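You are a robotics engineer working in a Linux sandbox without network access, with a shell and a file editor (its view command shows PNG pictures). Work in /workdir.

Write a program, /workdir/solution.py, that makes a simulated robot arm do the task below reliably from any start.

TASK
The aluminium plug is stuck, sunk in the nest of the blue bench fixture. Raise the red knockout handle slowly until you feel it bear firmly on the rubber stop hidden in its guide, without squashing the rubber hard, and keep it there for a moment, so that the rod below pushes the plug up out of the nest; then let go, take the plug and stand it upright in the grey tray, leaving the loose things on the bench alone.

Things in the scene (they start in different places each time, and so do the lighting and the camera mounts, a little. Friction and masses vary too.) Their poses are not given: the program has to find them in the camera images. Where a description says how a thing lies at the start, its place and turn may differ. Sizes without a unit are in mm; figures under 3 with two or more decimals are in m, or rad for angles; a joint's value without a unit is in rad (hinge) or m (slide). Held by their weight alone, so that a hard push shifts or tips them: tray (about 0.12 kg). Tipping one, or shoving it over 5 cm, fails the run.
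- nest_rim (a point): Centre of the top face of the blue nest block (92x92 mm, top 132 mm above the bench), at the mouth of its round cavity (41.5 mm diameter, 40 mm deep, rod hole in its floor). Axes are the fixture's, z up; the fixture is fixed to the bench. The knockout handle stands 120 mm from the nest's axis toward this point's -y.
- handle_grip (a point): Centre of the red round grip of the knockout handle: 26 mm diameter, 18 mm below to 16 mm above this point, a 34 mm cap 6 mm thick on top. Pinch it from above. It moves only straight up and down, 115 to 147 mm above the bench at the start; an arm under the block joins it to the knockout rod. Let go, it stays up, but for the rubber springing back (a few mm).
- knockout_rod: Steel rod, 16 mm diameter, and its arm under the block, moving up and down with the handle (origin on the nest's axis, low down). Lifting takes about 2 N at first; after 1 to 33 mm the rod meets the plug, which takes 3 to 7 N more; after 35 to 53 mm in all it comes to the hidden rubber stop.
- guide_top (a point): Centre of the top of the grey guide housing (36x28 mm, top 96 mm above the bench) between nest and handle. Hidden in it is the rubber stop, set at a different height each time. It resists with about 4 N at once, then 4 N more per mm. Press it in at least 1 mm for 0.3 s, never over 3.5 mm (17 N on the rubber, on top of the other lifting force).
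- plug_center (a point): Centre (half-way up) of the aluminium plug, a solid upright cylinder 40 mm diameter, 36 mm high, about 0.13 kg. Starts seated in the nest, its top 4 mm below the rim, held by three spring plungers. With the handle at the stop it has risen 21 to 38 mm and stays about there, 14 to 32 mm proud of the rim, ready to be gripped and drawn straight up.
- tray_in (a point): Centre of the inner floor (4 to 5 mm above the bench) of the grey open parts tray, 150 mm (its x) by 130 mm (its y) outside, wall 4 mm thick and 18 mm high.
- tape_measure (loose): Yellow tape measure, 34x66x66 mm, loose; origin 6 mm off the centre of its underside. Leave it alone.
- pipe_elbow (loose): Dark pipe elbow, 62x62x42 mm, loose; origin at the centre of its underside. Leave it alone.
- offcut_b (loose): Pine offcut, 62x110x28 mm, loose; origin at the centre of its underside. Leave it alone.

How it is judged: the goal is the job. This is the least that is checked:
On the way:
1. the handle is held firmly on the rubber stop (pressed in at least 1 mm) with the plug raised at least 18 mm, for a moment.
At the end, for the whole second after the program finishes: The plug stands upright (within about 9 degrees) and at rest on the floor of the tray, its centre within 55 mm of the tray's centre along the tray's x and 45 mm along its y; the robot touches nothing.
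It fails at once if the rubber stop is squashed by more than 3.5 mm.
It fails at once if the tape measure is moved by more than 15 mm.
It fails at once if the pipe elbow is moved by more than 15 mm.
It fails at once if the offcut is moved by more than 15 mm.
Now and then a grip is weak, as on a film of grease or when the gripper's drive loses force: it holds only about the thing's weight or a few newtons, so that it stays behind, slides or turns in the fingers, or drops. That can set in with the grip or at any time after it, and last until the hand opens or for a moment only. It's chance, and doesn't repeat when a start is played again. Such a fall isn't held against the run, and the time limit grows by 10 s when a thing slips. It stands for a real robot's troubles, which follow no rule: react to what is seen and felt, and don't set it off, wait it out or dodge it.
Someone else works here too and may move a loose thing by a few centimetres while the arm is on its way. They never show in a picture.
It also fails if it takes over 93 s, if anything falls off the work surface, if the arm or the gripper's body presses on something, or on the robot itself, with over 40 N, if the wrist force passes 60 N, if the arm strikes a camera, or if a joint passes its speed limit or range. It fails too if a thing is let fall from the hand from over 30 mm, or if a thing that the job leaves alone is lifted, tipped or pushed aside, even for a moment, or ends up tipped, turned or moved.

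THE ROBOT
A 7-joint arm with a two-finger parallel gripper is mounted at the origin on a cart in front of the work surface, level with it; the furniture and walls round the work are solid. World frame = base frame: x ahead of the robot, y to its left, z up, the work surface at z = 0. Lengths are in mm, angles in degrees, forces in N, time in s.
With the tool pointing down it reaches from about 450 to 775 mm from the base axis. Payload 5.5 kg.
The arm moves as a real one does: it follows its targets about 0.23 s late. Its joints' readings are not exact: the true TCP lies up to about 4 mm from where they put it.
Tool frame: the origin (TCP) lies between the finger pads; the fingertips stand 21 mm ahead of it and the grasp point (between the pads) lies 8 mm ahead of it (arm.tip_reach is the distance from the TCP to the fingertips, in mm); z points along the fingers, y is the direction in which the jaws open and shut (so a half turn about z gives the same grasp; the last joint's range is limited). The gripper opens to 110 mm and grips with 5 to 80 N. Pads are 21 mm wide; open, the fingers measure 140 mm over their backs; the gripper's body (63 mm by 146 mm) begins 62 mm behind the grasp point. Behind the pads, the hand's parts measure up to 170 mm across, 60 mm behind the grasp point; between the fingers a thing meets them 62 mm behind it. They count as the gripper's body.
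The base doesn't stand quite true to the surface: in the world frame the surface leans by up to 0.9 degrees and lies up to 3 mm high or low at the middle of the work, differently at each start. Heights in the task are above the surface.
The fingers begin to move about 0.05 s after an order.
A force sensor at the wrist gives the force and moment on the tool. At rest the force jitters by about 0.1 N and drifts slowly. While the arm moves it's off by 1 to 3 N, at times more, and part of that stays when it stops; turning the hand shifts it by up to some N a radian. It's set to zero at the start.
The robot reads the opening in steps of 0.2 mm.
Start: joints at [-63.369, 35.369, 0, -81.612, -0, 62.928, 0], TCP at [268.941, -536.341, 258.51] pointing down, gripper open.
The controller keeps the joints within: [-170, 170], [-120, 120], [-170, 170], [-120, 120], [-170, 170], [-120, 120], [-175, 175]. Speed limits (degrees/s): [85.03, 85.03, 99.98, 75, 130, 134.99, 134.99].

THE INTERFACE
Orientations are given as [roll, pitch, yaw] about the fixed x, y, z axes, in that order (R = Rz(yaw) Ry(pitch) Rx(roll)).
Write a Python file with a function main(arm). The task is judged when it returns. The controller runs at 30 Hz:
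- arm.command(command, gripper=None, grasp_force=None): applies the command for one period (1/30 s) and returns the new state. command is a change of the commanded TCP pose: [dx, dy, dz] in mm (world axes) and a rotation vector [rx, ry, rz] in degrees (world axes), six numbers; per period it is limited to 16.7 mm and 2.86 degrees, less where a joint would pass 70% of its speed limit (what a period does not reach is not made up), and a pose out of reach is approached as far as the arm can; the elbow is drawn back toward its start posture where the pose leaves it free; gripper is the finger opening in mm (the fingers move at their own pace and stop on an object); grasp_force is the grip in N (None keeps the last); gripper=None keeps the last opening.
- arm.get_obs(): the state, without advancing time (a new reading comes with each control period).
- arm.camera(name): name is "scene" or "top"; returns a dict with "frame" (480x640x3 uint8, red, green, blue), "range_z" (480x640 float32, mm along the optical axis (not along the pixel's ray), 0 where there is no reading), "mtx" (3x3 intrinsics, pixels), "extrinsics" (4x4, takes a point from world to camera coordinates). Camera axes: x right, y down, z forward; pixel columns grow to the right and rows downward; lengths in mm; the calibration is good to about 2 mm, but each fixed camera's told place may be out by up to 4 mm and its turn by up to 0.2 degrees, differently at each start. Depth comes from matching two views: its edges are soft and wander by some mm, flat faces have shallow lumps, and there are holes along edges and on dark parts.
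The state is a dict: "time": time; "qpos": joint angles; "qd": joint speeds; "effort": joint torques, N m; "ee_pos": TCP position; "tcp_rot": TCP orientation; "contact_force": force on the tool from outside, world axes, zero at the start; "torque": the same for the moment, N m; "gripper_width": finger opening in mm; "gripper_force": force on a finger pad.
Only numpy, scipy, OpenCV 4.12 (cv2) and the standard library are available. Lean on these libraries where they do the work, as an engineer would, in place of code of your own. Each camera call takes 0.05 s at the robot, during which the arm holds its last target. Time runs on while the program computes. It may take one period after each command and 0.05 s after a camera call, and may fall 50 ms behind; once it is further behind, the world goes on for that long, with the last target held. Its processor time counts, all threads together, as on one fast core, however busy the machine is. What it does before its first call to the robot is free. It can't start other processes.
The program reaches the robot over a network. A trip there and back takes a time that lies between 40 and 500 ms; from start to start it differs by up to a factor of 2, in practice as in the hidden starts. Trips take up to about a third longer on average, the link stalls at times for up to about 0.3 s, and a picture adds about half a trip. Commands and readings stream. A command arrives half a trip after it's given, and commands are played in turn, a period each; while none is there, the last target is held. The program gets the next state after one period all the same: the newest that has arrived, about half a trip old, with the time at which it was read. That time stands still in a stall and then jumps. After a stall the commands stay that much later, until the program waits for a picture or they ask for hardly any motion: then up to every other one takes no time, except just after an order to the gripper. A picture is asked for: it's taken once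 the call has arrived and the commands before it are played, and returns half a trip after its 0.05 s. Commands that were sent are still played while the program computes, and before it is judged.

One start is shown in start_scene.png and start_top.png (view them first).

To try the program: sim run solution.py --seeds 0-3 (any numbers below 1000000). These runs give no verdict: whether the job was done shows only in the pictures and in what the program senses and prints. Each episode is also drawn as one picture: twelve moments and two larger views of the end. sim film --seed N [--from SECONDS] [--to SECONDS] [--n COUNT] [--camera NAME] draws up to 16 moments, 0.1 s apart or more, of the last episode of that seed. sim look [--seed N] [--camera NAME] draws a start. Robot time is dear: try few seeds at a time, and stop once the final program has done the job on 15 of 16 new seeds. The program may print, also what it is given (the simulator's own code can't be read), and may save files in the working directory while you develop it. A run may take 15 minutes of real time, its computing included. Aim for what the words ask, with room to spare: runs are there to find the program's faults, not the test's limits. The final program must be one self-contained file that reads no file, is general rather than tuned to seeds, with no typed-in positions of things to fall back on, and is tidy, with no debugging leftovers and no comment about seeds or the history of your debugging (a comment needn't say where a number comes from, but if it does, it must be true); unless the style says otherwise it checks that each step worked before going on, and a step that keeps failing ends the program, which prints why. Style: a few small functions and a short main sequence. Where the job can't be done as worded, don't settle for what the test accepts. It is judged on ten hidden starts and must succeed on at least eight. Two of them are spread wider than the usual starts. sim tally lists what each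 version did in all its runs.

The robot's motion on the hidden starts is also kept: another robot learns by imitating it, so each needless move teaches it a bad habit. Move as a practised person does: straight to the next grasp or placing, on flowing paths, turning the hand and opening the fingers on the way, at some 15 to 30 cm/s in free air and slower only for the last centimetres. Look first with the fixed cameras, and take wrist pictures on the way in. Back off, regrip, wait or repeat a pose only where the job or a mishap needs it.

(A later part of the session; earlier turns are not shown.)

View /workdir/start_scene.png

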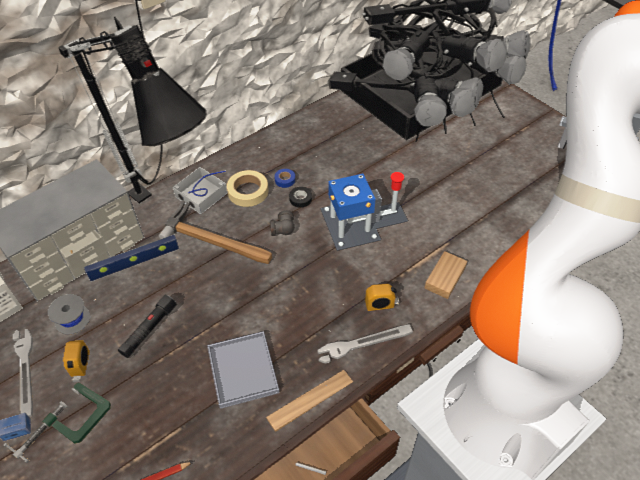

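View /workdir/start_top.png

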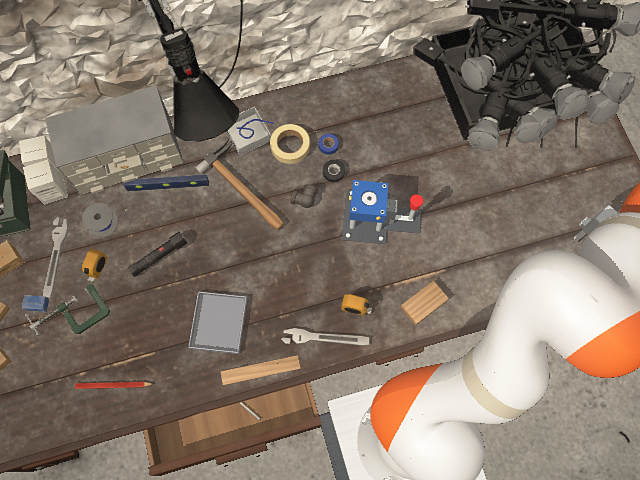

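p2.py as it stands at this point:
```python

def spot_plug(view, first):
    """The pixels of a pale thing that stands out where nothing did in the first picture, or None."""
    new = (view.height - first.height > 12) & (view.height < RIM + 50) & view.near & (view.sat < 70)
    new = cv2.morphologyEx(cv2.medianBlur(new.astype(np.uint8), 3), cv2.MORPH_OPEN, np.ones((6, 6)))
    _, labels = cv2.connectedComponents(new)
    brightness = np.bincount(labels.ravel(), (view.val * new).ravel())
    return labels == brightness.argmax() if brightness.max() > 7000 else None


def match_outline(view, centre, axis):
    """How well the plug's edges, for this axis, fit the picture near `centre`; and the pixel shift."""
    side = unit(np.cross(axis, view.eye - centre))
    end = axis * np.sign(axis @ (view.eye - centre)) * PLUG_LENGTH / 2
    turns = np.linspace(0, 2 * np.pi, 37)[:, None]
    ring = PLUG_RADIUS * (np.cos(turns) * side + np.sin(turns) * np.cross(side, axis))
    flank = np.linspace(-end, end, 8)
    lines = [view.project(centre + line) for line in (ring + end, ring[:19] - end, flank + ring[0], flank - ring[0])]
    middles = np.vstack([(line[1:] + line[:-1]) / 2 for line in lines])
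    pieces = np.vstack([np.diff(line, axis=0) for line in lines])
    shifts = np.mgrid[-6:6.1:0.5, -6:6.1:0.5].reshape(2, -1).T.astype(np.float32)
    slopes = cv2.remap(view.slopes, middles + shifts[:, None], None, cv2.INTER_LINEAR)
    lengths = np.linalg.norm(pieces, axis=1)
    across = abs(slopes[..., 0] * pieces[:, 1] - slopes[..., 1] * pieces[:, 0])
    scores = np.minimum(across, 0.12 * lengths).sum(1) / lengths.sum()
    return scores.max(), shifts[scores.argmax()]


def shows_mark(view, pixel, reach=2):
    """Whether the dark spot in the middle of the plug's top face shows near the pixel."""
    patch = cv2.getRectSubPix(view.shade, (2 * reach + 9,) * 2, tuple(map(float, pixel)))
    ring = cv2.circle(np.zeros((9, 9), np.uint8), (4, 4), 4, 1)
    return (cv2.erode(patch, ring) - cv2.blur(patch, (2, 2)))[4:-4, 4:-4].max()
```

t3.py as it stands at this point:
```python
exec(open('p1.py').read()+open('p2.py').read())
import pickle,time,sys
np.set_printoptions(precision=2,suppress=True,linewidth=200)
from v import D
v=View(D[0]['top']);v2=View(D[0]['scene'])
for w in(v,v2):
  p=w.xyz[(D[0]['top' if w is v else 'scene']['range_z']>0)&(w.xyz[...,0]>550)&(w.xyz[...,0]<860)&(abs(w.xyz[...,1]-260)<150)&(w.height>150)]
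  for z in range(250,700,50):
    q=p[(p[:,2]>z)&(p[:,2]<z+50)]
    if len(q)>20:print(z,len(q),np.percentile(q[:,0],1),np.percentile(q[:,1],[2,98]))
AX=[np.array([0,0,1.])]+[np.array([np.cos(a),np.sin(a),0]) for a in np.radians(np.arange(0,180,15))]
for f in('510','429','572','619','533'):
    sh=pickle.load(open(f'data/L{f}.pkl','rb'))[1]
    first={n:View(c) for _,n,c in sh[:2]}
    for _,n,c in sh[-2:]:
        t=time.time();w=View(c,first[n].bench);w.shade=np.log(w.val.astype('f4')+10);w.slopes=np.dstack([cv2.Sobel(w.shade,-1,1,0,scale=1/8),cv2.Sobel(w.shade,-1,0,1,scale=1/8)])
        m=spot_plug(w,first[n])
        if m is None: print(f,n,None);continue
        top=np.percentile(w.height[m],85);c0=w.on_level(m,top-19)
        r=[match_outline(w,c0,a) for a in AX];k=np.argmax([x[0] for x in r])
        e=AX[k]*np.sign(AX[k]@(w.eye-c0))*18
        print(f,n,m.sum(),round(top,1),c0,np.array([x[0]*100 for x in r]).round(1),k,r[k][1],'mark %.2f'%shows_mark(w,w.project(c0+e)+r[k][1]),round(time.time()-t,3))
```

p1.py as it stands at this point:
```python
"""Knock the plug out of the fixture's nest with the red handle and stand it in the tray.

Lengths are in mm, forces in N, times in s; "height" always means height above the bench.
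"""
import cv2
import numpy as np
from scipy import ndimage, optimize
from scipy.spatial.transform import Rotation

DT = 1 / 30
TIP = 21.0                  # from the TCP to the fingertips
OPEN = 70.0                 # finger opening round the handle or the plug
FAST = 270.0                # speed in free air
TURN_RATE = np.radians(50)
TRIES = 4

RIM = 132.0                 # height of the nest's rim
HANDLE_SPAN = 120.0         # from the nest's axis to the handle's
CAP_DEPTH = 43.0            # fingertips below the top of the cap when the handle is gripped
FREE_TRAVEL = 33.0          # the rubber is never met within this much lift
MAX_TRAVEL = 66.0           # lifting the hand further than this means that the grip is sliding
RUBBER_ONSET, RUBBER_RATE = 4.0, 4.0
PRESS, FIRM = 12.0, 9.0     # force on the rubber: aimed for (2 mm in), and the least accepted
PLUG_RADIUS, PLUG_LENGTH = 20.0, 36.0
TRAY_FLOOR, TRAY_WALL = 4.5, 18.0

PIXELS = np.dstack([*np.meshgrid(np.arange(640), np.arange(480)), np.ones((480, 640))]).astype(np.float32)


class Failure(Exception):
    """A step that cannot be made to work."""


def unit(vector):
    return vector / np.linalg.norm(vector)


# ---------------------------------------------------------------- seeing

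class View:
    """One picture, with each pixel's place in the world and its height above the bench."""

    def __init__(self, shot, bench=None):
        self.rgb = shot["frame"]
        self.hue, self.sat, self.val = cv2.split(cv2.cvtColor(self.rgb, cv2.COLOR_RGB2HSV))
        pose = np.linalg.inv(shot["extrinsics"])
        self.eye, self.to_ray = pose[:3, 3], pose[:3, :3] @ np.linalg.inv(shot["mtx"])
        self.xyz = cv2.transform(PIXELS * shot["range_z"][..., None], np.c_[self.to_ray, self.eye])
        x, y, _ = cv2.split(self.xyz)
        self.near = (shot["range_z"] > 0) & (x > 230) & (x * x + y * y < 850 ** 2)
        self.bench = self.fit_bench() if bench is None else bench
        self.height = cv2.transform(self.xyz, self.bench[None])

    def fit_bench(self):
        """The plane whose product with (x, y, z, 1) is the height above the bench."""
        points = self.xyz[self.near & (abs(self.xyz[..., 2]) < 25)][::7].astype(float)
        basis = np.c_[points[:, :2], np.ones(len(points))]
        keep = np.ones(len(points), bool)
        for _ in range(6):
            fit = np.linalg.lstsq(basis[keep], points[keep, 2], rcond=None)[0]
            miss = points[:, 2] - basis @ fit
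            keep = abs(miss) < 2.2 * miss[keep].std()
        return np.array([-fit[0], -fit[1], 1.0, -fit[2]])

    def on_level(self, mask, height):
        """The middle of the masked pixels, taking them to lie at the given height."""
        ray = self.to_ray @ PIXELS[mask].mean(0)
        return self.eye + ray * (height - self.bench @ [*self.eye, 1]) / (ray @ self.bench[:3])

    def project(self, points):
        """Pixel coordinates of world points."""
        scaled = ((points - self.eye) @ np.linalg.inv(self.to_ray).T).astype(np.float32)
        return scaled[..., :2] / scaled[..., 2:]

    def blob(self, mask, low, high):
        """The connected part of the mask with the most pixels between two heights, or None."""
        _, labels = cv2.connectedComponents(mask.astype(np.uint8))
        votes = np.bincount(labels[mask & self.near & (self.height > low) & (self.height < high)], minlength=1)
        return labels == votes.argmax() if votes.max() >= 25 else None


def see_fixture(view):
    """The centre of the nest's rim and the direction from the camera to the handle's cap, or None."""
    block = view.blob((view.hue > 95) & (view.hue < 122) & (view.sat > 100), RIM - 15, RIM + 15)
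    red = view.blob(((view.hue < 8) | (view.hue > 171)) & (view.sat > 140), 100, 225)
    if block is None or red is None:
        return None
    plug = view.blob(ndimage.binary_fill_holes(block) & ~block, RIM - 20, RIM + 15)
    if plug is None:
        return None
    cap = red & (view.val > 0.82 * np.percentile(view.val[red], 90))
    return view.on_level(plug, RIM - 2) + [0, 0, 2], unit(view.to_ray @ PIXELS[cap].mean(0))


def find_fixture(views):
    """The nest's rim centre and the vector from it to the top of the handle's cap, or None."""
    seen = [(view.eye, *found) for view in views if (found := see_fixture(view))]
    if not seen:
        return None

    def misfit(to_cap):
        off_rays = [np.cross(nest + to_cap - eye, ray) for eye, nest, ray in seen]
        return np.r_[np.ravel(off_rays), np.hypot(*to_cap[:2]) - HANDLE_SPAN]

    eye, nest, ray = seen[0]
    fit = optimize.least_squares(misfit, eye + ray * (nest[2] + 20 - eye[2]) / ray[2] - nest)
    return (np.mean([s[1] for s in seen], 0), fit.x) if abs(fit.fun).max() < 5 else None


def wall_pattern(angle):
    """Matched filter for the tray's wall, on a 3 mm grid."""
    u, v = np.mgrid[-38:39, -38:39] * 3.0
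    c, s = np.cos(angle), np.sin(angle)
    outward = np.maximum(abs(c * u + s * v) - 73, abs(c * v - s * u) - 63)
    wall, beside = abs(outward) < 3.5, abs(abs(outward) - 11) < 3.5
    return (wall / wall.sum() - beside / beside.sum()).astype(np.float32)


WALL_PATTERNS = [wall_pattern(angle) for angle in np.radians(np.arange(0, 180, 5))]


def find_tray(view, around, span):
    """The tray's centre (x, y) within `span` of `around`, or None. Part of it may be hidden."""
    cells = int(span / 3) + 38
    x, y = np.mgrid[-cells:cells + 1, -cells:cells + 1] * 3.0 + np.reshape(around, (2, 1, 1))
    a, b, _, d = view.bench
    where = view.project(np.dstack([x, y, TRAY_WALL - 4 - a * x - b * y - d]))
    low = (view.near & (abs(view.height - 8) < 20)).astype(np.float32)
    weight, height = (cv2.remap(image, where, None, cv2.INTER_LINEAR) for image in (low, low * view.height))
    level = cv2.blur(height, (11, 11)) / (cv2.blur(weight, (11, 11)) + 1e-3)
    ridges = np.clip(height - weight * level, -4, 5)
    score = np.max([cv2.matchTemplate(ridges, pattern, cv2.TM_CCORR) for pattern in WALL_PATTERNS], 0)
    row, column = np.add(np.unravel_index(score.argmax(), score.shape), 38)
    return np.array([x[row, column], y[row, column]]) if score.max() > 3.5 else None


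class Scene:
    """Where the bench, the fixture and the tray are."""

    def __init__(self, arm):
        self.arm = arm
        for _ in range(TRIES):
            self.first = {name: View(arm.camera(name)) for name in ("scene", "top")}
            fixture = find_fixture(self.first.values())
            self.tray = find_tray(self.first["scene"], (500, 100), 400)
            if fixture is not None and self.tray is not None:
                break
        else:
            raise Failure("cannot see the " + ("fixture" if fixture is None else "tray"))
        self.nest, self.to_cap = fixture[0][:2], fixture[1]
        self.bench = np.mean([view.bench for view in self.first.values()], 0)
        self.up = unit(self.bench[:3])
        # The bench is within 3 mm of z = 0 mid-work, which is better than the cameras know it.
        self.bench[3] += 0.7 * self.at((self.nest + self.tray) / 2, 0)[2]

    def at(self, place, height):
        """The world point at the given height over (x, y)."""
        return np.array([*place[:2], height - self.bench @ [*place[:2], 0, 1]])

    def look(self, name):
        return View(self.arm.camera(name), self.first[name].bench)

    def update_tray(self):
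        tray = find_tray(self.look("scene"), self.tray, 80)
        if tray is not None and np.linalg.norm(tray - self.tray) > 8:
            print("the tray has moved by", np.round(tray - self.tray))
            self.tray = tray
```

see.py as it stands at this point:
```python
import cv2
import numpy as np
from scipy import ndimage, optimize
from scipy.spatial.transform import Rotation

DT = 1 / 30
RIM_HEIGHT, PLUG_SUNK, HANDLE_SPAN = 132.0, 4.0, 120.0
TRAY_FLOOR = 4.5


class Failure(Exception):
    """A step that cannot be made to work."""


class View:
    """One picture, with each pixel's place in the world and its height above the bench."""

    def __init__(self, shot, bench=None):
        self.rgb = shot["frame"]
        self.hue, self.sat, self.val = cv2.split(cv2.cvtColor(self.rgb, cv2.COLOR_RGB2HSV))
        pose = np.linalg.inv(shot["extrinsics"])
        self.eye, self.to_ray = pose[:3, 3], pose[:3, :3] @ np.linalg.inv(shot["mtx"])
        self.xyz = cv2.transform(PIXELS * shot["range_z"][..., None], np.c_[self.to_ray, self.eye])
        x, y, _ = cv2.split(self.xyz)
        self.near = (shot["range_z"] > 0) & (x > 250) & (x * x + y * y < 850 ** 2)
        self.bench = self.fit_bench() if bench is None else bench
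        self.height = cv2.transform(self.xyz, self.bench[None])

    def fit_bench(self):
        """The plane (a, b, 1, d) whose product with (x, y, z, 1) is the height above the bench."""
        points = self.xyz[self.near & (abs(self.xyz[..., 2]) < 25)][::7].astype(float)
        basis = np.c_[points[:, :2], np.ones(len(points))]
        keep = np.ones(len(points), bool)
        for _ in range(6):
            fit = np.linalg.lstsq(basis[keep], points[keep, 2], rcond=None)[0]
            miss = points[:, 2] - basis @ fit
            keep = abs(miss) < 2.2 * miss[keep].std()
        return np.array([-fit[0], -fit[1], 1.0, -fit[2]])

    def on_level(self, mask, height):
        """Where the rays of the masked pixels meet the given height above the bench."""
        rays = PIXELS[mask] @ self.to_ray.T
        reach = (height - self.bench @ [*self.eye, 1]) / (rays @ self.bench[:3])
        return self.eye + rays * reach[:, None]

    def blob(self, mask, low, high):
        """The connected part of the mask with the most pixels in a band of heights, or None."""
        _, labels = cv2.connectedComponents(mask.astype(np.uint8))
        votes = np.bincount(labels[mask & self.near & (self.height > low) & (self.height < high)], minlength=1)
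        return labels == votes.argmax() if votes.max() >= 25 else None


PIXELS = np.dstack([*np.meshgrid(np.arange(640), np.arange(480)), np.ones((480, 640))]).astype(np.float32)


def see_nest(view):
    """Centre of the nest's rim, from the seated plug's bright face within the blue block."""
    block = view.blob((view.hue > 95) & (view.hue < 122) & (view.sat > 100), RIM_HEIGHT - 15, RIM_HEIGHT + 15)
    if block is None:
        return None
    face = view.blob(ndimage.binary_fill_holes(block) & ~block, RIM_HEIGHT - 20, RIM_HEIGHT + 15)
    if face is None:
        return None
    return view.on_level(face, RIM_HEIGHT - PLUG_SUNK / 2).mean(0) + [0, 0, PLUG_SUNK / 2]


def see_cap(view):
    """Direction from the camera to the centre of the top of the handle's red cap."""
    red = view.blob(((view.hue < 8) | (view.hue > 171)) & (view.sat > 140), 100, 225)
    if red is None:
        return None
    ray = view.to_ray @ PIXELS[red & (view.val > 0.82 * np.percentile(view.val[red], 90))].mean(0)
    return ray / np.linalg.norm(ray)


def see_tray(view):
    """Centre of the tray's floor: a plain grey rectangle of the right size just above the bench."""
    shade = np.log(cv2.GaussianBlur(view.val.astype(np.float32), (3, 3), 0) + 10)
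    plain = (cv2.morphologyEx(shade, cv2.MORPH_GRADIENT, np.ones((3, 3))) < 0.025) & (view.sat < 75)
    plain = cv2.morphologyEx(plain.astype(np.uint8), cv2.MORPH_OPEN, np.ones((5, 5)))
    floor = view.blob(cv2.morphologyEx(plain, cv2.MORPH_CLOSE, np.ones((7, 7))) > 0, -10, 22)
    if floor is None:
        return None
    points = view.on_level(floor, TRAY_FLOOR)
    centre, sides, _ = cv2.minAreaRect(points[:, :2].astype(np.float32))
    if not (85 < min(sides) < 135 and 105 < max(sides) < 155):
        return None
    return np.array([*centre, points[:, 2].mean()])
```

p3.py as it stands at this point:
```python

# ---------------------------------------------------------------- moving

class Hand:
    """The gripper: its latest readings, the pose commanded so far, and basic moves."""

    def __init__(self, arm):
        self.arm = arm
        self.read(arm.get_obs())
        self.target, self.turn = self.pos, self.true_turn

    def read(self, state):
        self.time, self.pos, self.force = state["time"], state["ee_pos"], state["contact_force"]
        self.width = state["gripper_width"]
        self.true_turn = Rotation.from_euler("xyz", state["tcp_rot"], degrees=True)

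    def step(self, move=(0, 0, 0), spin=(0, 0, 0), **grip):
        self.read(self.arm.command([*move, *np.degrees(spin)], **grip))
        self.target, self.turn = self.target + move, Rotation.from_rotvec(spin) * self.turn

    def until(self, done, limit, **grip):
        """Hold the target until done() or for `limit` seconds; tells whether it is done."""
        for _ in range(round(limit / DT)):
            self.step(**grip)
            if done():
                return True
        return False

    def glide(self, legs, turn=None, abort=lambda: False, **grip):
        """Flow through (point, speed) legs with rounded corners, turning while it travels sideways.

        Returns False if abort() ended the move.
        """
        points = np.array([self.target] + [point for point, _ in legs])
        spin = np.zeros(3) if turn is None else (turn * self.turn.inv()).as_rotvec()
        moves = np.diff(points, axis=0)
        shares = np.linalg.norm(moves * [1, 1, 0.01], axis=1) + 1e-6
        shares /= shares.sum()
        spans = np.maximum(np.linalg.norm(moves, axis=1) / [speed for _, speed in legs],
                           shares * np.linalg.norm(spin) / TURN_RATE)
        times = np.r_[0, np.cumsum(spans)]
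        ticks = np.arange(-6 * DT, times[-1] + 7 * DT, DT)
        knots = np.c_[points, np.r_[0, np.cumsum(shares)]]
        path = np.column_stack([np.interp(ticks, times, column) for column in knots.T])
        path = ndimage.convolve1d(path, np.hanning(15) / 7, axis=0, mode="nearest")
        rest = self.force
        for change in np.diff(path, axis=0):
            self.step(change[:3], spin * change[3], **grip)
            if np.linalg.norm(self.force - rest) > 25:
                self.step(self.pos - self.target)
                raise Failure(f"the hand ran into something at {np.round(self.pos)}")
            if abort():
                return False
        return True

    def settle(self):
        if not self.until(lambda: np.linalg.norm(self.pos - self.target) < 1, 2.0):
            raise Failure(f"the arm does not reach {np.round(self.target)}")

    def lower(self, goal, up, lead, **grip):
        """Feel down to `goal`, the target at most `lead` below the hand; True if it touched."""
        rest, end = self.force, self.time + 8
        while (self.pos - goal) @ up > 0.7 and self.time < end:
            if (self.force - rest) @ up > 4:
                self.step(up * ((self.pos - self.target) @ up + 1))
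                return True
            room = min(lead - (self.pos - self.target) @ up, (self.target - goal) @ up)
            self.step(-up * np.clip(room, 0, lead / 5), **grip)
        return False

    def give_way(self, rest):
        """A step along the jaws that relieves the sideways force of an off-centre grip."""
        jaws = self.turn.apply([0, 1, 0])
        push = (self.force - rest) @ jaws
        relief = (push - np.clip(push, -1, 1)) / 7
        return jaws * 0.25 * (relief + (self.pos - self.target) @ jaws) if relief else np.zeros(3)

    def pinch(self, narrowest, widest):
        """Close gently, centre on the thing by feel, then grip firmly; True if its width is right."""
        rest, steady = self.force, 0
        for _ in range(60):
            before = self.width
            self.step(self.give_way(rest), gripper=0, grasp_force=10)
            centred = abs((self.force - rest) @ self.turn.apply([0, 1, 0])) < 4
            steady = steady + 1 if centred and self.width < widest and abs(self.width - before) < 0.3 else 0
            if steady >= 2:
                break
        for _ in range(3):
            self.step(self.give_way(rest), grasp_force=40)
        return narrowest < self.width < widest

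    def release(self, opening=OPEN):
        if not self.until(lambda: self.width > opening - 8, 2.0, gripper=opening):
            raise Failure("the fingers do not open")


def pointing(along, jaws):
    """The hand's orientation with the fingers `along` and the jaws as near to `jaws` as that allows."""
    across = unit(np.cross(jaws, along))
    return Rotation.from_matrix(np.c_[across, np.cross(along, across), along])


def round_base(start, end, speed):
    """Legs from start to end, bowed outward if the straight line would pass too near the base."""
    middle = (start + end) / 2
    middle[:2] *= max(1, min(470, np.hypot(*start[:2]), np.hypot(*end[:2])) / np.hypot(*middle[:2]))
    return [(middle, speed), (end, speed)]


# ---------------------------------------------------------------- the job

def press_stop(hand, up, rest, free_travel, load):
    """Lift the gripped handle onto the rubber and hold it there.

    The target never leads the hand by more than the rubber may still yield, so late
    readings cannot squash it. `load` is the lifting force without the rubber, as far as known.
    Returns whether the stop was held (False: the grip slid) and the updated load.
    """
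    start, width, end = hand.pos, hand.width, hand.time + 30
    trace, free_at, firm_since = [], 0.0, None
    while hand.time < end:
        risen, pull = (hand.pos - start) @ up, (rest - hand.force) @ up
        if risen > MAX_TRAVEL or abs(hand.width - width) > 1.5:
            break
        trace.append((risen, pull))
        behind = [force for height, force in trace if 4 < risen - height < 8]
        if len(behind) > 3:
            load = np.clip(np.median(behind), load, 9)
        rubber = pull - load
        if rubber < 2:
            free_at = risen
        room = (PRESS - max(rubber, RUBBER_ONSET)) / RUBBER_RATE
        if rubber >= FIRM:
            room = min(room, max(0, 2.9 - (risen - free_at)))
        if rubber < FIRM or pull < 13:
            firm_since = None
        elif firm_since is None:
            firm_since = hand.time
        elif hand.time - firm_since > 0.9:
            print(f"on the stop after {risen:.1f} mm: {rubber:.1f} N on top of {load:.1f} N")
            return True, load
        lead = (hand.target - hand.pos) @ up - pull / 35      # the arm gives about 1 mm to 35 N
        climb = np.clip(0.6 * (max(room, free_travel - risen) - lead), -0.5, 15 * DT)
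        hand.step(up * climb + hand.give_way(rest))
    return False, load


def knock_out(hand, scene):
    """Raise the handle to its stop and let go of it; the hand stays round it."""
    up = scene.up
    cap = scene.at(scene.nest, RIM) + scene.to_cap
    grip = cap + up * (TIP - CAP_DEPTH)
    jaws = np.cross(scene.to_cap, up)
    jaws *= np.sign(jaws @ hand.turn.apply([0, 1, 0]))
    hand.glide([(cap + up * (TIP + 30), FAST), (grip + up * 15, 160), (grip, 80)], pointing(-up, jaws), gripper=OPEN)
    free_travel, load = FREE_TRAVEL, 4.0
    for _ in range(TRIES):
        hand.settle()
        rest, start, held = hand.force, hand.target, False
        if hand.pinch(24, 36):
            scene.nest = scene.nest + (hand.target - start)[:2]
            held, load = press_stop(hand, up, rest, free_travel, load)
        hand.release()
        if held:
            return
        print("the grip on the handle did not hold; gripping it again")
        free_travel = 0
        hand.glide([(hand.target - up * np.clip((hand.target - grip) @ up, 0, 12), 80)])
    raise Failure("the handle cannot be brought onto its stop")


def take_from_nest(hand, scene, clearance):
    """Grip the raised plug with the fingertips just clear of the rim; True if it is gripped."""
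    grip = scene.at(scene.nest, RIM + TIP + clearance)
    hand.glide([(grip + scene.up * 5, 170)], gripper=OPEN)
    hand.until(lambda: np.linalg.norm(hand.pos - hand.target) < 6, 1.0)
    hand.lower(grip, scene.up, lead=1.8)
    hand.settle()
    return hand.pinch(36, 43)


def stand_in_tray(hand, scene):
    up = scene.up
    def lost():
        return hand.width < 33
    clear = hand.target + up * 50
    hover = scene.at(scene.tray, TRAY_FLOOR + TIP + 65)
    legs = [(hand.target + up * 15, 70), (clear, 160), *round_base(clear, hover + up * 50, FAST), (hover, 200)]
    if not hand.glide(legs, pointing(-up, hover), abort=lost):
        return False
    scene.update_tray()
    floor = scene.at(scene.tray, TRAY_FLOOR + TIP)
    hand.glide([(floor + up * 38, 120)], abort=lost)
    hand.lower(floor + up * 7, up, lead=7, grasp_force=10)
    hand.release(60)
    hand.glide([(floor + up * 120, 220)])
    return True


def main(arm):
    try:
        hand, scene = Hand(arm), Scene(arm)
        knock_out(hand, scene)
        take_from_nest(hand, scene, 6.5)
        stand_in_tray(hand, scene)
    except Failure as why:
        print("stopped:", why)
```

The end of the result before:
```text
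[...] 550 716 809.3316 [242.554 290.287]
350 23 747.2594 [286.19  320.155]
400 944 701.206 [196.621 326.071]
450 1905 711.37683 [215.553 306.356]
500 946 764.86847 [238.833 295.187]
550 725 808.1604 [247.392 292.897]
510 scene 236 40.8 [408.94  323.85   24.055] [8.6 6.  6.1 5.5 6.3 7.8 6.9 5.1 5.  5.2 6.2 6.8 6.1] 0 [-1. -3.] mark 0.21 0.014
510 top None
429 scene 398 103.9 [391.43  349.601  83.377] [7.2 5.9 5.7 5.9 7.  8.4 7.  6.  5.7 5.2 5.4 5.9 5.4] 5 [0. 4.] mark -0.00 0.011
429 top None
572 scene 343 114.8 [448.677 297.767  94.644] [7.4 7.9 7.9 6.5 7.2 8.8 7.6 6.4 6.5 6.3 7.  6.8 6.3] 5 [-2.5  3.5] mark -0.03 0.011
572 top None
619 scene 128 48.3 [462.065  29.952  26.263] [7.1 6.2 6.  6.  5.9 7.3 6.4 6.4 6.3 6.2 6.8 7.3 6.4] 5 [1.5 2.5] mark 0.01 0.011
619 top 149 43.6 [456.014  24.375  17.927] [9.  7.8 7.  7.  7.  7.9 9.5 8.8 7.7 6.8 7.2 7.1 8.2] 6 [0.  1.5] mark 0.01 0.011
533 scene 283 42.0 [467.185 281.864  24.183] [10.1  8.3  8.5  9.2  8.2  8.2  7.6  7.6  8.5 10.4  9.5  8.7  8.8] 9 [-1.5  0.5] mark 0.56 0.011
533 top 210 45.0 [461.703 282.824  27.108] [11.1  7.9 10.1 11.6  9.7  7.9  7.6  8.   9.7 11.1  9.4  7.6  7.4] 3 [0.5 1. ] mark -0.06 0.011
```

```bash
cd /workdir; python3 - <<'E'
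s=open('p2.py').read()
a=s.index('def match_outline');b=s.index('def shows_mark')
s=s[:a]+'''def match_shape(view, centre, axis):
    """How much of the picture near `centre` a plug with this axis explains, and its best pixel.

    The model has one free brightness for the visible end, for each strip along the side
    and for each sector of the surroundings. It is drawn at twice the picture's scale.
    """
    pixel = view.project(centre)
    side = unit(np.cross(axis, view.eye - centre))
    end = axis * np.sign(axis @ (view.eye - centre)) * PLUG_LENGTH / 2
    turns = np.linspace(0, 2 * np.pi, 37)[:, None]
    ring = centre + PLUG_RADIUS * (np.cos(turns) * side + np.sin(turns) * np.cross(side, axis))
    faces = [np.r_[ring[i:i + 4] + end, ring[i:i + 4][::-1] - end] for i in range(0, 18, 3)] + [ring + end]
    v, u = np.mgrid[-30:31, -30:31]
    labels = (np.arctan2(v, u) * 4 / np.pi % 8).astype(np.uint8)
    for label, face in enumerate(faces, 8):
        cv2.fillPoly(labels, [np.int32(16 * (2 * (view.project(face) - pixel) + 30))], label, shift=4)
    used = cv2.dilate((labels >= 8).astype(np.uint8), np.ones((9, 9))) > 0
    regions = (labels[used][:, None] == np.arange(15)).astype(np.float32)
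    patch = cv2.warpAffine(view.shade, np.c_[2 * np.eye(2), 40 - 2 * pixel], (81, 81))
    windows = np.lib.stride_tricks.sliding_window_view(patch, used.shape)[..., used]
    windows = windows - windows.mean(-1, keepdims=True)
    explained = ((windows @ regions) ** 2 / (regions.sum(0) + 1e-6)).sum(-1) / (windows ** 2).sum(-1)
    row, column = np.unravel_index(explained.argmax(), explained.shape)
    return explained.max(), pixel + (np.array([column, row]) - 10) / 2


'''+s[b:]
open('p2.py','w').write(s)
E
cat > t3.py <<'E'
exec(open('p1.py').read()+open('p2.py').read())
import pickle,time,sys
np.set_printoptions(precision=2,suppress=True,linewidth=200)
AX=[np.array([0,0,1.])]+[np.array([np.cos(a),np.sin(a),0]) for a in np.radians(np.arange(0,180,15))]
for f in('510','429','572','619','533'):
    log,sh=pickle.load(open(f'data/L{f}.pkl','rb'))
    first={n:View(c) for _,n,c in sh[:2]}
    for _,n,c in sh[-2:]:
        t=time.time();w=View(c,first[n].bench);w.shade=np.log(w.rgb[...,2].astype('f4')+60)
        m=spot_plug(w,first[n])
        if m is None: continue
        top=np.percentile(w.height[m],85);c0=w.on_level(m,top-19)
        if f in('510','429','572'): c0=log[-1][1].copy();c0[2]=22.5-w.bench@[*c0[:2],0,1]
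        r=[match_shape(w,c0,a) for a in AX];k=np.argmax([x[0] for x in r])
        e=AX[k]*np.sign(AX[k]@(w.eye-c0))*18;d=r[k][1]-w.project(c0)
        print(f,n,m.sum(),round(top,1),c0,np.array([x[0]*100 for x in r]).round(0),k,d,'mark %.2f'%shows_mark(w,w.project(c0+e)+d),round(time.time()-t,3))
E
OMP_NUM_THREADS=1 python3 t3.py
```

```text
510 scene 236 40.8 [422.35 320.8   24.62] [75. 76. 77. 76. 70. 56. 54. 62. 69. 70. 66. 67. 70.] 2 [ 5.  -3.5] mark 0.00 0.027
429 scene 398 103.9 [417.73 342.83  20.67] [63. 54. 61. 68. 63. 67. 67. 61. 72. 69. 64. 62. 64.] 8 [-3.  2.] mark -0.00 0.027
572 scene 343 114.8 [493.49 281.44  21.27] [69. 64. 65. 69. 65. 64. 63. 63. 67. 69. 67. 63. 58.] 0 [-0.5  3. ] mark 0.39 0.024
619 scene 128 48.3 [462.06  29.95  26.26] [69. 71. 68. 67. 68. 73. 78. 82. 80. 79. 81. 78. 75.] 7 [1. 5.] mark -0.03 0.023
619 top 149 43.6 [456.01  24.37  17.93] [77. 79. 77. 76. 76. 77. 78. 87. 82. 77. 77. 77. 77.] 7 [0. 5.] mark -0.01 0.021
533 scene 283 42.0 [467.18 281.86  24.18] [77. 72. 75. 80. 74. 68. 66. 69. 79. 87. 79. 71. 67.] 9 [-1.   0.5] mark 0.32 0.025
533 top 210 45.0 [461.7  282.82  27.11] [69. 61. 66. 82. 67. 59. 54. 60. 70. 83. 73. 60. 55.] 9 [-1.5 -1. ] mark 0.04 0.02
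```

```bash
cd /workdir; cat > solution.py <<'E'
"""Knock the plug out of the fixture's nest with the red handle and stand it in the tray.

Lengths are in mm, forces in N, times in s, angles in rad. "Height" means above the bench,
and a "place" is an (x, y) on it.
"""
from collections import namedtuple

import cv2
import numpy as np
from scipy import ndimage, optimize
from scipy.spatial.transform import Rotation

DT = 1 / 30
TIP = 21.0                  # from the TCP to the fingertips
OPEN = 70.0                 # finger opening round the handle or the plug
FAST = 270.0                # speed in free air
TURN_RATE = np.radians(45)
LEAN = np.radians(-60)      # a plug put down with the hand leaning this far rocks on to a quarter turn
TRIES = 5
LAST_TRY = 74.0             # no new pick begins after this time

RIM = 132.0                 # height of the nest's rim
HANDLE_SPAN = 120.0         # from the nest's axis to the handle's
CAP_DEPTH = 43.0            # fingertips below the top of the cap when the handle is gripped
FREE_TRAVEL = 33.0          # the rubber is never met within this much lift
MAX_TRAVEL = 66.0           # if the hand rises further than this, the grip is sliding
RUBBER_ONSET, RUBBER_RATE = 4.0, 4.0
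PRESS, FIRM = 12.0, 9.0     # force on the rubber: aimed for (2 mm in), and the least accepted
PLUG_RADIUS, PLUG_LENGTH = 20.0, 36.0
TRAY_FLOOR, TRAY_WALL = 4.5, 18.0

PIXELS = np.dstack([*np.meshgrid(np.arange(640), np.arange(480)), np.ones((480, 640))]).astype(np.float32)

# A plug out of the hand. `heading` is where its marked end points if it lies; None if it is upright.
Plug = namedtuple("Plug", "place top heading neighbours")


class Failure(Exception):
    """A step that cannot be made to work."""


def unit(vector):
    return vector / np.linalg.norm(vector)


def azimuth(vector):
    return np.arctan2(vector[1], vector[0])


def toward(angle):
    return np.array([np.cos(angle), np.sin(angle), 0.0])


# ---------------------------------------------------------------- seeing

class View:
    """One picture, with each pixel's point in the world and its height."""

    def __init__(self, shot, bench=None):
        self.hue, self.sat, self.val = cv2.split(cv2.cvtColor(shot["frame"], cv2.COLOR_RGB2HSV))
        self.shade = np.log(shot["frame"][..., 2] + np.float32(30))
        pose = np.linalg.inv(shot["extrinsics"])
        self.eye, self.to_ray = pose[:3, 3], pose[:3, :3] @ np.linalg.inv(shot["mtx"])
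        self.xyz = cv2.transform(PIXELS * shot["range_z"][..., None], np.c_[self.to_ray, self.eye])
        x, y, _ = cv2.split(self.xyz)
        self.near = (shot["range_z"] > 0) & (x > 230) & (x * x + y * y < 850 ** 2)
        self.bench = self.fit_bench() if bench is None else bench
        self.height = cv2.transform(self.xyz, self.bench[None])

    def fit_bench(self):
        """The plane whose product with (x, y, z, 1) is the height."""
        points = self.xyz[self.near & (abs(self.xyz[..., 2]) < 25)][::7].astype(float)
        basis = np.c_[points[:, :2], np.ones(len(points))]
        keep = np.ones(len(points), bool)
        for _ in range(6):
            fit = np.linalg.lstsq(basis[keep], points[keep, 2], rcond=None)[0]
            miss = points[:, 2] - basis @ fit
            keep = abs(miss) < 2.2 * miss[keep].std()
        return np.array([-fit[0], -fit[1], 1.0, -fit[2]])

    def on_level(self, pixel, height):
        """The world point seen at a pixel, given its height."""
        ray = self.to_ray @ [*pixel[:2], 1]
        return self.eye + ray * (height - self.bench @ [*self.eye, 1]) / (ray @ self.bench[:3])

    def project(self, points):
        scaled = ((points - self.eye) @ np.linalg.inv(self.to_ray).T).astype(np.float32)
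        return scaled[..., :2] / scaled[..., 2:]

    def blob(self, mask, low, high):
        """The connected part of the mask with the most pixels between two heights, or None."""
        _, labels = cv2.connectedComponents(mask.astype(np.uint8))
        votes = np.bincount(labels[mask & self.near & (self.height > low) & (self.height < high)], minlength=1)
        return labels == votes.argmax() if votes.max() >= 25 else None


def see_fixture(view):
    """The centre of the nest's rim and the direction from the camera to the handle's cap, or None."""
    block = view.blob((view.hue > 95) & (view.hue < 122) & (view.sat > 100), RIM - 15, RIM + 15)
    red = view.blob(((view.hue < 8) | (view.hue > 171)) & (view.sat > 140), 100, 225)
    if block is None or red is None:
        return None
    plug = view.blob(ndimage.binary_fill_holes(block) & ~block, RIM - 20, RIM + 15)
    if plug is None:
        return None
    cap = red & (view.val > 0.82 * np.percentile(view.val[red], 90))
    return view.on_level(PIXELS[plug].mean(0), RIM - 2) + [0, 0, 2], unit(view.to_ray @ PIXELS[cap].mean(0))


def find_fixture(views):
    """The nest's place and the vector from its rim's centre to the top of the handle's cap, or None."""
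    seen = [(view.eye, *found) for view in views if (found := see_fixture(view))]
    if not seen:
        return None

    def misfit(to_cap):
        off_rays = [np.cross(nest + to_cap - eye, ray) for eye, nest, ray in seen]
        return np.r_[np.ravel(off_rays), np.hypot(*to_cap[:2]) - HANDLE_SPAN]

    eye, nest, ray = seen[0]
    fit = optimize.least_squares(misfit, eye + ray * (nest[2] + 20 - eye[2]) / ray[2] - nest)
    return (np.mean([nest[:2] for _, nest, _ in seen], 0), fit.x) if abs(fit.fun).max() < 5 else None


def wall_pattern(angle):
    """Matched filter for the tray's wall, on a 3 mm grid."""
    u, v = np.mgrid[-38:39, -38:39] * 3.0
    c, s = np.cos(angle), np.sin(angle)
    outward = np.maximum(abs(c * u + s * v) - 73, abs(c * v - s * u) - 63)
    wall, beside = abs(outward) < 3.5, abs(abs(outward) - 11) < 3.5
    return (wall / wall.sum() - beside / beside.sum()).astype(np.float32)


WALL_PATTERNS = [wall_pattern(angle) for angle in np.radians(np.arange(0, 180, 5))]


def find_tray(view, around, span):
    """The tray's place within `span` of `around`, or None. Part of the tray may be hidden."""
    cells = int(span / 3) + 38
    x, y = np.mgrid[-cells:cells + 1, -cells:cells + 1] * 3.0 + np.reshape(around, (2, 1, 1))
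    a, b, _, d = view.bench
    where = view.project(np.dstack([x, y, TRAY_WALL - 4 - a * x - b * y - d]))
    low = (view.near & (abs(view.height - 8) < 20)).astype(np.float32)
    weight, height = (cv2.remap(image, where, None, cv2.INTER_LINEAR) for image in (low, low * view.height))
    level = cv2.blur(height, (11, 11)) / (cv2.blur(weight, (11, 11)) + 1e-3)
    ridges = np.clip(height - weight * level, -4, 5)
    score = np.max([cv2.matchTemplate(ridges, pattern, cv2.TM_CCORR) for pattern in WALL_PATTERNS], 0)
    row, column = np.add(np.unravel_index(score.argmax(), score.shape), 38)
    return np.array([x[row, column], y[row, column]]) if score.max() > 3.4 else None


def find_mark(view, point, reach):
    """The pixel of the dark spot on the plug's top face within `reach` pixels of a point, or None."""
    corner = np.round(view.project(point)) - reach
    patch = cv2.getRectSubPix(view.shade, (2 * reach + 9,) * 2, (corner + reach).tolist())
    ring = cv2.circle(np.zeros((9, 9), np.uint8), (4, 4), 4, 1)
    contrast = (ndimage.percentile_filter(patch, 25, footprint=ring) - cv2.GaussianBlur(patch, (3, 3), 0))[4:-4, 4:-4]
    return corner + np.unravel_index(contrast.argmax(), contrast.shape)[::-1] if contrast.max() > 0.2 else None


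def spot_plug(view, first):
    """The pixels of a pale thing that stands out where nothing did in the first picture, or None."""
    new = (view.height - first.height > 12) & (view.height < RIM + 50) & view.near & (view.sat < 70)
    new = cv2.morphologyEx(cv2.medianBlur(new.astype(np.uint8), 3), cv2.MORPH_OPEN, np.ones((6, 6)))
    _, labels = cv2.connectedComponents(new)
    brightness = np.bincount(labels.ravel(), (view.val * new).ravel())
    return labels == brightness.argmax() if brightness.max() > 7000 else None


def lying_score(view, centre, axis):
    """The share of the shading round `centre` that a plug lying along `axis` explains.

    The model, drawn at twice the picture's scale, has one free brightness for the visible end,
    for each strip along the side and for each sector of the surroundings.
    """
    pixel = view.project(centre)
    side = unit(np.cross(axis, view.eye - centre))
    end = axis * np.sign(axis @ (view.eye - centre)) * PLUG_LENGTH / 2
    turns = np.linspace(0, 2 * np.pi, 37)[:, None]
    ring = centre + PLUG_RADIUS * (np.cos(turns) * side + np.sin(turns) * np.cross(side, axis))
    faces = [np.r_[ring[i:i + 4] + end, ring[i:i + 4][::-1] - end] for i in range(0, 18, 3)] + [ring + end]
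    labels = (np.arctan2(*np.mgrid[-30:31, -30:31]) * 4 / np.pi % 8).astype(np.uint8)
    for label, face in enumerate(faces, 8):
        cv2.fillPoly(labels, [np.int32(16 * (2 * (view.project(face) - pixel) + 30))], label, shift=4)
    used = cv2.dilate((labels >= 8).astype(np.uint8), np.ones((9, 9))) > 0
    regions = (labels[used][:, None] == np.arange(15)).astype(np.float32)
    patch = cv2.warpAffine(view.shade, np.c_[2 * np.eye(2), 36 - 2 * pixel], (73, 73))
    windows = np.lib.stride_tricks.sliding_window_view(patch, used.shape)[..., used]
    windows = windows - windows.mean(-1, keepdims=True)
    return (((windows @ regions) ** 2 / (regions.sum(0) + 1e-6)).sum(-1) / (windows ** 2).sum(-1)).max()


def find_plug(views, firsts):
    """The plug, wherever it has come to lie, or None. One standing on its head counts as lying."""
    seen, neighbours = [], []
    for view, first in zip(views, firsts):
        mask = spot_plug(view, first)
        if mask is None:
            continue
        top = np.percentile(view.height[mask], 80)
        crown = view.on_level(PIXELS[mask & (view.height > top - 10)].mean(0), top - 3)
        if not seen or np.linalg.norm(crown - seen[0][1]) < 35:
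            seen.append((view, crown, top))
            others = view.near & ~ndimage.binary_dilation(mask, iterations=4) & (abs(view.height - 110) < 100)
            neighbours.append(np.c_[view.xyz[others][:, :2], view.height[others]])
    if not seen:
        return None
    place, top = np.mean([crown[:2] for _, crown, _ in seen], 0), np.mean([top for _, _, top in seen])
    if any(find_mark(view, crown, 3) is not None for view, crown, _ in seen):
        return Plug(place, top, None, np.vstack(neighbours))
    centres = [(view, crown - [0, 0, PLUG_RADIUS - 3]) for view, crown, _ in seen]
    view, centre = centres[0]
    facing = azimuth(view.eye - centre) + np.radians(np.arange(-85, 90, 10))
    heading = max(facing, key=lambda angle: sum(lying_score(*each, toward(angle)) for each in centres))
    if find_mark(view, centre + toward(heading) * PLUG_LENGTH / 2, 4) is None:
        heading += np.pi
    return Plug(place, top, heading, np.vstack(neighbours))


class Scene:
    """Where the bench, the fixture and the tray are."""

    def __init__(self, arm):
        self.arm = arm
        for _ in range(TRIES):
            self.first = {name: View(arm.camera(name)) for name in ("scene", "top")}
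            fixture = find_fixture(self.first.values())
            self.tray = find_tray(self.first["scene"], (500, 100), 400)
            if fixture is not None and self.tray is not None:
                break
        else:
            raise Failure("cannot see the " + ("fixture" if fixture is None else "tray"))
        self.nest, self.to_cap = fixture
        self.bench = np.mean([view.bench for view in self.first.values()], 0)
        self.up = unit(self.bench[:3])
        # Mid-work the bench is within 3 mm of z = 0, which is better than the cameras know it.
        self.bench[3] += 0.7 * self.at((self.nest + self.tray) / 2, 0)[2]
        view = self.first["top"]
        self.overhangs = view.xyz[view.near & (view.xyz[..., 0] > 550) & (abs(view.height - 470) < 130)][:, :2]

    def at(self, place, height):
        """The world point at the given height over a place."""
        return np.array([*place[:2], height - self.bench @ [*place[:2], 0, 1]])

    def above(self, place, height):
        """As at(), but drawn toward the base as far as keeps the wrist clear of things overhead."""
        for _ in range(12):
            if np.sum(np.linalg.norm(self.overhangs - place[:2], axis=1) < 105) < 10:
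                break
            place = place[:2] - 6 * unit(place[:2])
        return self.at(place, height)

    def look(self, name):
        return View(self.arm.camera(name), self.first[name].bench)

    def update_tray(self, view):
        tray = find_tray(view, self.tray, 80)
        if tray is not None and np.linalg.norm(tray - self.tray) > 8:
            print("the tray has been moved by", np.round(tray - self.tray))
            self.tray = tray

    def in_tray(self, place):
        return np.linalg.norm(place[:2] - self.tray) < 35


# ---------------------------------------------------------------- moving

class Hand:
    """The gripper: its latest readings, the pose commanded so far, and its basic moves.

    Its angles are roll, lean (about the jaws) and yaw, from pointing straight down at the bench.
    At yaw 0 the jaws open along y, and the last joint is at the base's angle less the yaw.
    """
    DOWN = Rotation.from_euler("y", np.pi)

    def __init__(self, arm, up):
        self.arm, self.up = arm, up
        self.level = Rotation.from_rotvec(np.cross([0, 0, 1], up))
        self.read(arm.get_obs())
        self.target, self.turn = self.pos, self.true_turn
        self.angles = (self.level.inv() * self.turn * self.DOWN).as_euler("xyz")

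    def read(self, state):
        self.time, self.pos, self.force = state["time"], state["ee_pos"], state["contact_force"]
        self.width = state["gripper_width"]
        self.true_turn = Rotation.from_euler("xyz", state["tcp_rot"], degrees=True)

    def step(self, move=(0, 0, 0), **grip):
        """One control period: shift the target by `move` and turn it toward self.angles."""
        wanted = self.level * Rotation.from_euler("xyz", self.angles) * self.DOWN
        spin = np.clip((wanted * self.turn.inv()).as_rotvec(degrees=True), -1.6, 1.6)
        self.read(self.arm.command([*move, *spin], **grip))
        self.target, self.turn = self.target + move, Rotation.from_rotvec(spin, degrees=True) * self.turn

    def until(self, done, limit, **grip):
        """Hold the target until done(), for at most `limit` seconds; tells whether it is done."""
        for _ in range(round(limit / DT)):
            if done():
                return True
            self.step(**grip)
        return False

    def glide(self, legs, abort=lambda: False, **grip):
        """Flow through legs (point, speed[, lean, yaw]) with rounded corners; False if aborted."""
        poses, times = [np.r_[self.target, self.angles]], [0.0]
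        for point, speed, *aim in legs:
            poses.append(np.r_[point, (0, *aim) if aim else poses[-1][3:]])
            distance, angle = np.linalg.norm((poses[-1] - poses[-2]).reshape(2, 3), axis=1)
            times.append(times[-1] + max(distance / speed, angle / TURN_RATE))
        ticks = np.arange(-6 * DT, times[-1] + 7 * DT, DT)
        path = np.column_stack([np.interp(ticks, times, column) for column in np.transpose(poses)])
        rest = self.force
        for pose in ndimage.convolve1d(path, np.hanning(15) / 7, axis=0, mode="nearest")[1:]:
            self.angles = pose[3:]
            self.step(pose[:3] - self.target, **grip)
            if np.linalg.norm(self.force - rest) > 25:
                self.step(self.pos - self.target)
                raise Failure(f"the hand ran into something at {np.round(self.pos)}")
            if abort():
                return False
        return True

    def settle(self, within=1.0):
        """Wait for the arm to catch up, making good any step that the controller cut short."""
        goal = self.target
        for _ in range(2):
            if self.until(lambda: np.linalg.norm(self.pos - goal) < within, 1.5):
                return
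            self.target, self.turn = self.pos, self.true_turn
            self.glide([(goal, 60)])
        raise Failure(f"the arm does not reach {np.round(goal)}")

    def lower(self, goal, lead, abort=lambda: False, **grip):
        """Feel down to the level of `goal` or to a touch, the target at most `lead` below the hand."""
        rest, end = self.force, self.time + 8
        while (self.pos - goal) @ self.up > 0.7 and self.time < end:
            behind = (self.pos - self.target) @ self.up
            if (self.force - rest) @ self.up > 4 or abort():
                self.step(self.up * (behind + 1))
                return
            room = min(lead - behind, (self.target - goal) @ self.up)
            self.step(-self.up * np.clip(room, 0, lead / 5), **grip)

    def give_way(self, rest):
        """A step along the jaws that relieves the sideways force of an off-centre grip."""
        jaws = self.turn.apply([0, 1, 0])
        push = (self.force - rest) @ jaws
        if abs(push) < 1:
            return np.zeros(3)
        return jaws * 0.25 * ((push - np.sign(push)) / 7 + (self.pos - self.target) @ jaws)

    def pinch(self, narrowest, widest):
        """Close gently, centre on the thing by feel, then grip firmly; True if its width is right."""
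        rest, steady = self.force, 0
        for _ in range(60):
            width, time = self.width, self.time
            self.step(self.give_way(rest), gripper=0, grasp_force=10)
            centred = abs((self.force - rest) @ self.turn.apply([0, 1, 0])) < 4
            stopped = self.time > time and self.width < widest and abs(self.width - width) < 0.3
            steady = steady + 1 if centred and stopped else 0
            if steady == 2:
                break
        for _ in range(3):
            self.step(self.give_way(rest), grasp_force=40)
        return narrowest < self.width < widest

    def release(self):
        if not self.until(lambda: self.width > OPEN - 10, 3.0, gripper=OPEN):
            raise Failure("the fingers do not open")


def wrist_yaw(place, yaw):
    """The same yaw, written within the last joint's range for a hand at `place`."""
    return azimuth(place) + np.clip((yaw - azimuth(place) + np.pi) % (2 * np.pi) - np.pi, -2.9, 2.9)


def radial_yaw(place):
    """The yaw at which the jaws open along the line from the base."""
    return azimuth(place) - np.pi / 2


def halfway(start, end):
    """The middle of a move, pushed outward if the straight line would pass too near the base."""
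    middle = (start + end) / 2
    middle[:2] *= max(1, min(470, np.hypot(*start[:2]), np.hypot(*end[:2])) / np.hypot(*middle[:2]))
    return middle


# ---------------------------------------------------------------- the job

def press_stop(hand, rest, free_travel, load):
    """Lift the gripped handle onto the rubber and hold it there.

    The target never leads the hand by more than the rubber may still yield, so late
    readings cannot squash it. `load` is the lifting force without the rubber, as far as known.
    Returns whether the stop was held (False: the grip slid) and the updated load.
    """
    up, start, width, end = hand.up, hand.pos, hand.width, hand.time + 25
    trace, free_at, firm_since = [], 0.0, None
    while hand.time < end:
        risen, pull = (hand.pos - start) @ up, (rest - hand.force) @ up
        if risen > MAX_TRAVEL or abs(hand.width - width) > 1.5:
            break
        trace.append((risen, pull))
        earlier = [force for height, force in trace if 4 < risen - height < 8]
        if len(earlier) > 3:
            load = np.clip(np.median(earlier), load, 9)
        rubber = pull - load
        room = (PRESS - max(rubber, RUBBER_ONSET)) / RUBBER_RATE
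        if rubber < 2:
            free_at = risen
        if rubber < FIRM or pull < 13:
            firm_since = None
        else:
            room = min(room, max(0, 2.9 - (risen - free_at)))
            firm_since = firm_since or hand.time
            if hand.time - firm_since > 0.9:
                print(f"held on the stop after {risen:.1f} mm, with {rubber:.1f} N on top of {load:.1f} N")
                return True, load
        lead = (hand.target - hand.pos) @ up - pull / 35      # the arm gives about 1 mm to 35 N
        climb = np.clip(0.6 * (max(room, free_travel - risen) - lead), -0.5, 15 * DT)
        hand.step(up * climb + hand.give_way(rest))
    return False, load


def knock_out(hand, scene):
    """Raise the handle to its stop and let go; the open fingers stay either side of it."""
    up, yaw = scene.up, hand.angles[2]
    yaw += (azimuth(scene.to_cap) - yaw + np.pi / 2) % np.pi - np.pi / 2
    cap = scene.at(scene.nest, RIM) + scene.to_cap
    grip = cap + up * (TIP - CAP_DEPTH)
    hand.glide([(cap + up * (TIP + 30), FAST, 0, yaw), (grip + up * 15, 160), (grip, 80)], gripper=OPEN)
    free_travel, load = FREE_TRAVEL, 4.0
    for _ in range(TRIES):
        hand.settle()
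        rest, start, held = hand.force, hand.target, False
        if hand.pinch(24, 36):
            scene.nest = scene.nest + (hand.target - start)[:2]
            held, load = press_stop(hand, rest, free_travel, load)
        hand.release()
        if held:
            return
        print("the grip on the handle did not hold: gripping it again")
        free_travel = 0
        hand.glide([(hand.target - up * np.clip((hand.target - grip) @ up, 0, 12), 80)])
    raise Failure("the handle cannot be brought onto its stop")


def take_plug(hand, grip, via=()):
    """Bring the TCP to `grip`, the last bit by feel, and close on the plug; True if it is gripped."""
    hand.glide([*via, (grip + hand.up * 5, 170)], gripper=OPEN)
    hand.settle(within=6)
    hand.lower(grip, lead=1.8)
    hand.settle()
    return hand.pinch(33, 56)


def put_in_tray(hand, scene, rise=50, lean=0.0):
    """Draw the plug up by `rise`, carry it over and set it down; True if it is seen upright there."""
    def lost():
        return hand.width < 30

    up, yaw = scene.up, radial_yaw(scene.tray)
    speed, height = (180, 150) if lean else (FAST, 90)
    clear, high = hand.target + up * rise, scene.above(scene.tray, height + 50)
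    legs = [(hand.target + up * 15, 70), (clear, 160),
            (halfway(clear, high), speed, 0, (hand.angles[2] + yaw) / 2), (high, speed, 0, yaw),
            (scene.above(scene.tray, height), 200)]
    if hand.glide(legs, abort=lost):
        scene.update_tray(scene.look("scene"))
        floor = scene.at(scene.tray, TRAY_FLOOR)
        if lean:
            hand.glide([(floor + up * 110, 100, lean, yaw)], abort=lost)
            hand.settle(within=4)
        if hand.glide([(floor + up * 60, 120)], abort=lost):
            # A light grip lets the plug slide in the fingers on touching, which keeps the force low.
            hand.lower(floor + up * 29, lead=7, abort=lost, grasp_force=10)
    if lost():
        print("the plug has slipped out of the fingers")
        hand.step(up * 10)
        return False
    hand.release()
    hand.glide([(hand.target + up * (90 if lean else 45), 200), (scene.above(scene.tray, 165), 230, 0, yaw)])
    hand.settle(within=12)
    view = scene.look("scene")
    mark = find_mark(view, floor + up * PLUG_LENGTH, 6)
    return mark is not None and abs(view.height[int(mark[1]), int(mark[0])] - TRAY_FLOOR - PLUG_LENGTH) < 10


def search(hand, scene):
    """Move the arm out of the cameras' way and find the plug at rest."""
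    park = scene.above(scene.nest, 270)
    rise = hand.target + scene.up * max(park[2] - 25 - hand.target[2], 0)
    yaw = radial_yaw(park)
    hand.glide([(rise, 200), (halfway(rise, park), 220, 0, (hand.angles[2] + yaw) / 2), (park, 220, 0, yaw)],
               gripper=OPEN)
    hand.settle(within=5)
    before = None
    for _ in range(2 * TRIES):
        views = [scene.look(name) for name in scene.first]
        plug = find_plug(views, scene.first.values())
        if plug and before and np.linalg.norm(plug.place - before.place) < 3:
            scene.update_tray(views[0])
            return plug
        before = plug
    raise Failure("cannot see the plug at rest anywhere")


def choose_yaw(plug, tips):
    """A yaw that leaves the hand room round the plug: across its axis if it lies, where possible."""
    def crowding(yaw):
        local = (plug.neighbours - [*plug.place, tips]) @ Rotation.from_euler("z", yaw).as_matrix()
        across, along, height = abs(local[:, 0]), abs(local[:, 1]), local[:, 2]
        fingers = (across < 15) & (along < 55) & (height > 4)
        return np.sum(fingers | ((across < 38) & (along < 90) & (height > 66)))

    best = radial_yaw(plug.place) if plug.heading is None else plug.heading
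    yaws = best + np.radians([0, 15, -15, 90, 75, -75, 30, -30, 60, -60, 45, -45])
    yaw = min(yaws, key=lambda yaw: max(crowding(yaw), 5))
    if crowding(yaw) > 40:
        raise Failure("there is no room for the hand round the plug")
    return wrist_yaw(plug.place, yaw)


def recover(hand, scene):
    """After a mishap: find the plug, pick it up and put it in the tray; True once it is upright there."""
    plug = search(hand, scene)
    if plug.heading is None and scene.in_tray(plug.place):
        return True
    print(f"the plug is {'upright' if plug.heading is None else 'not upright'} at {np.round(plug.place)}")
    if hand.time > LAST_TRY:
        raise Failure("there is no time left to pick the plug up again")
    if not 410 < np.linalg.norm(plug.place) < 775:
        raise Failure("the plug is out of reach")
    from_nest = np.linalg.norm(plug.place - scene.nest)
    if from_nest < 12 and plug.top > RIM:
        return take_plug(hand, scene.at(scene.nest, RIM + TIP + 5)) and put_in_tray(hand, scene)
    tips = max(plug.top - 25, 14)
    over = scene.above(plug.place, 260)
    via = [(over, FAST, 0, choose_yaw(plug, tips)), (scene.at(plug.place, tips + TIP + 60), 220)]
    if not take_plug(hand, scene.at(plug.place, tips + TIP), via):
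        return False
    by_its_side = abs(hand.width - 2 * PLUG_RADIUS) < 2
    rise = (240 if from_nest < 200 else 120) - tips
    return put_in_tray(hand, scene, rise, LEAN if plug.heading is not None and by_its_side else 0.0)


def main(arm):
    try:
        scene = Scene(arm)
        hand = Hand(arm, scene.up)
        knock_out(hand, scene)
        done = take_plug(hand, scene.at(scene.nest, RIM + TIP + 6.5)) and put_in_tray(hand, scene)
        if not (done or any(recover(hand, scene) for _ in range(TRIES))):
            raise Failure("the plug does not stand in the tray after several tries")
        print("done: the plug stands upright in the tray")
    except Failure as why:
        print("stopped:", why)
E
cat > t4.py <<'E'
from solution import *
import pickle,sys,time
np.set_printoptions(precision=1,suppress=True,linewidth=200)
for f in('619','533'):
    log,sh=pickle.load(open(f'data/L{f}.pkl','rb'))
    first=[View(c) for _,n,c in sh[:2]]
    for k in(2,4,6):
        t=time.time();vs=[View(c,a.bench) for (_,n,c),a in zip(sh[-k:],first)]
        p=find_plug(vs,first);print(f,p.place,p.top,np.degrees(p.heading),len(p.neighbours),round(time.time()-t,2),end=' ')
        try:print(np.degrees(choose_yaw(p,max(p.top-25,14))))
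        except Failure as e:print(e)
for f in('510','429','572'):
    log,sh=pickle.load(open(f'data/L{f}.pkl','rb'));v=View(sh[-2][2],View(sh[0][2]).bench);p=log[-1][1].copy();p[2]=42
    m=find_mark(v,p,6);print(m,v.project(p),m is not None and v.height[int(m[1]),int(m[0])])
E
python3 t4.py
```

```text
619 [453.1  29.3] 42.952187 273.35877865296135 18495 0.05 3.358778652961376
619 [455.4  30.3] 38.99695 273.5100163498094 18745 0.06 3.5100163498093413
619 [456.4  30.3] 37.823418 273.50786796634947 18651 0.05 3.5078679663494854
533 [464.4 284.7] 42.348015 125.43204031565253 18470 0.05 125.43204031565256
533 [462.3 282. ] 42.646248 125.29848972680949 18836 0.06 125.2984897268095
533 [464.  282.9] 43.107082 125.35202007851576 18370 0.06 125.35202007851579
None [245.  347.7] False
[258. 354.] [256.2 354.5] 39.112865
[242. 318.] [242.1 315.1] 40.42231
```

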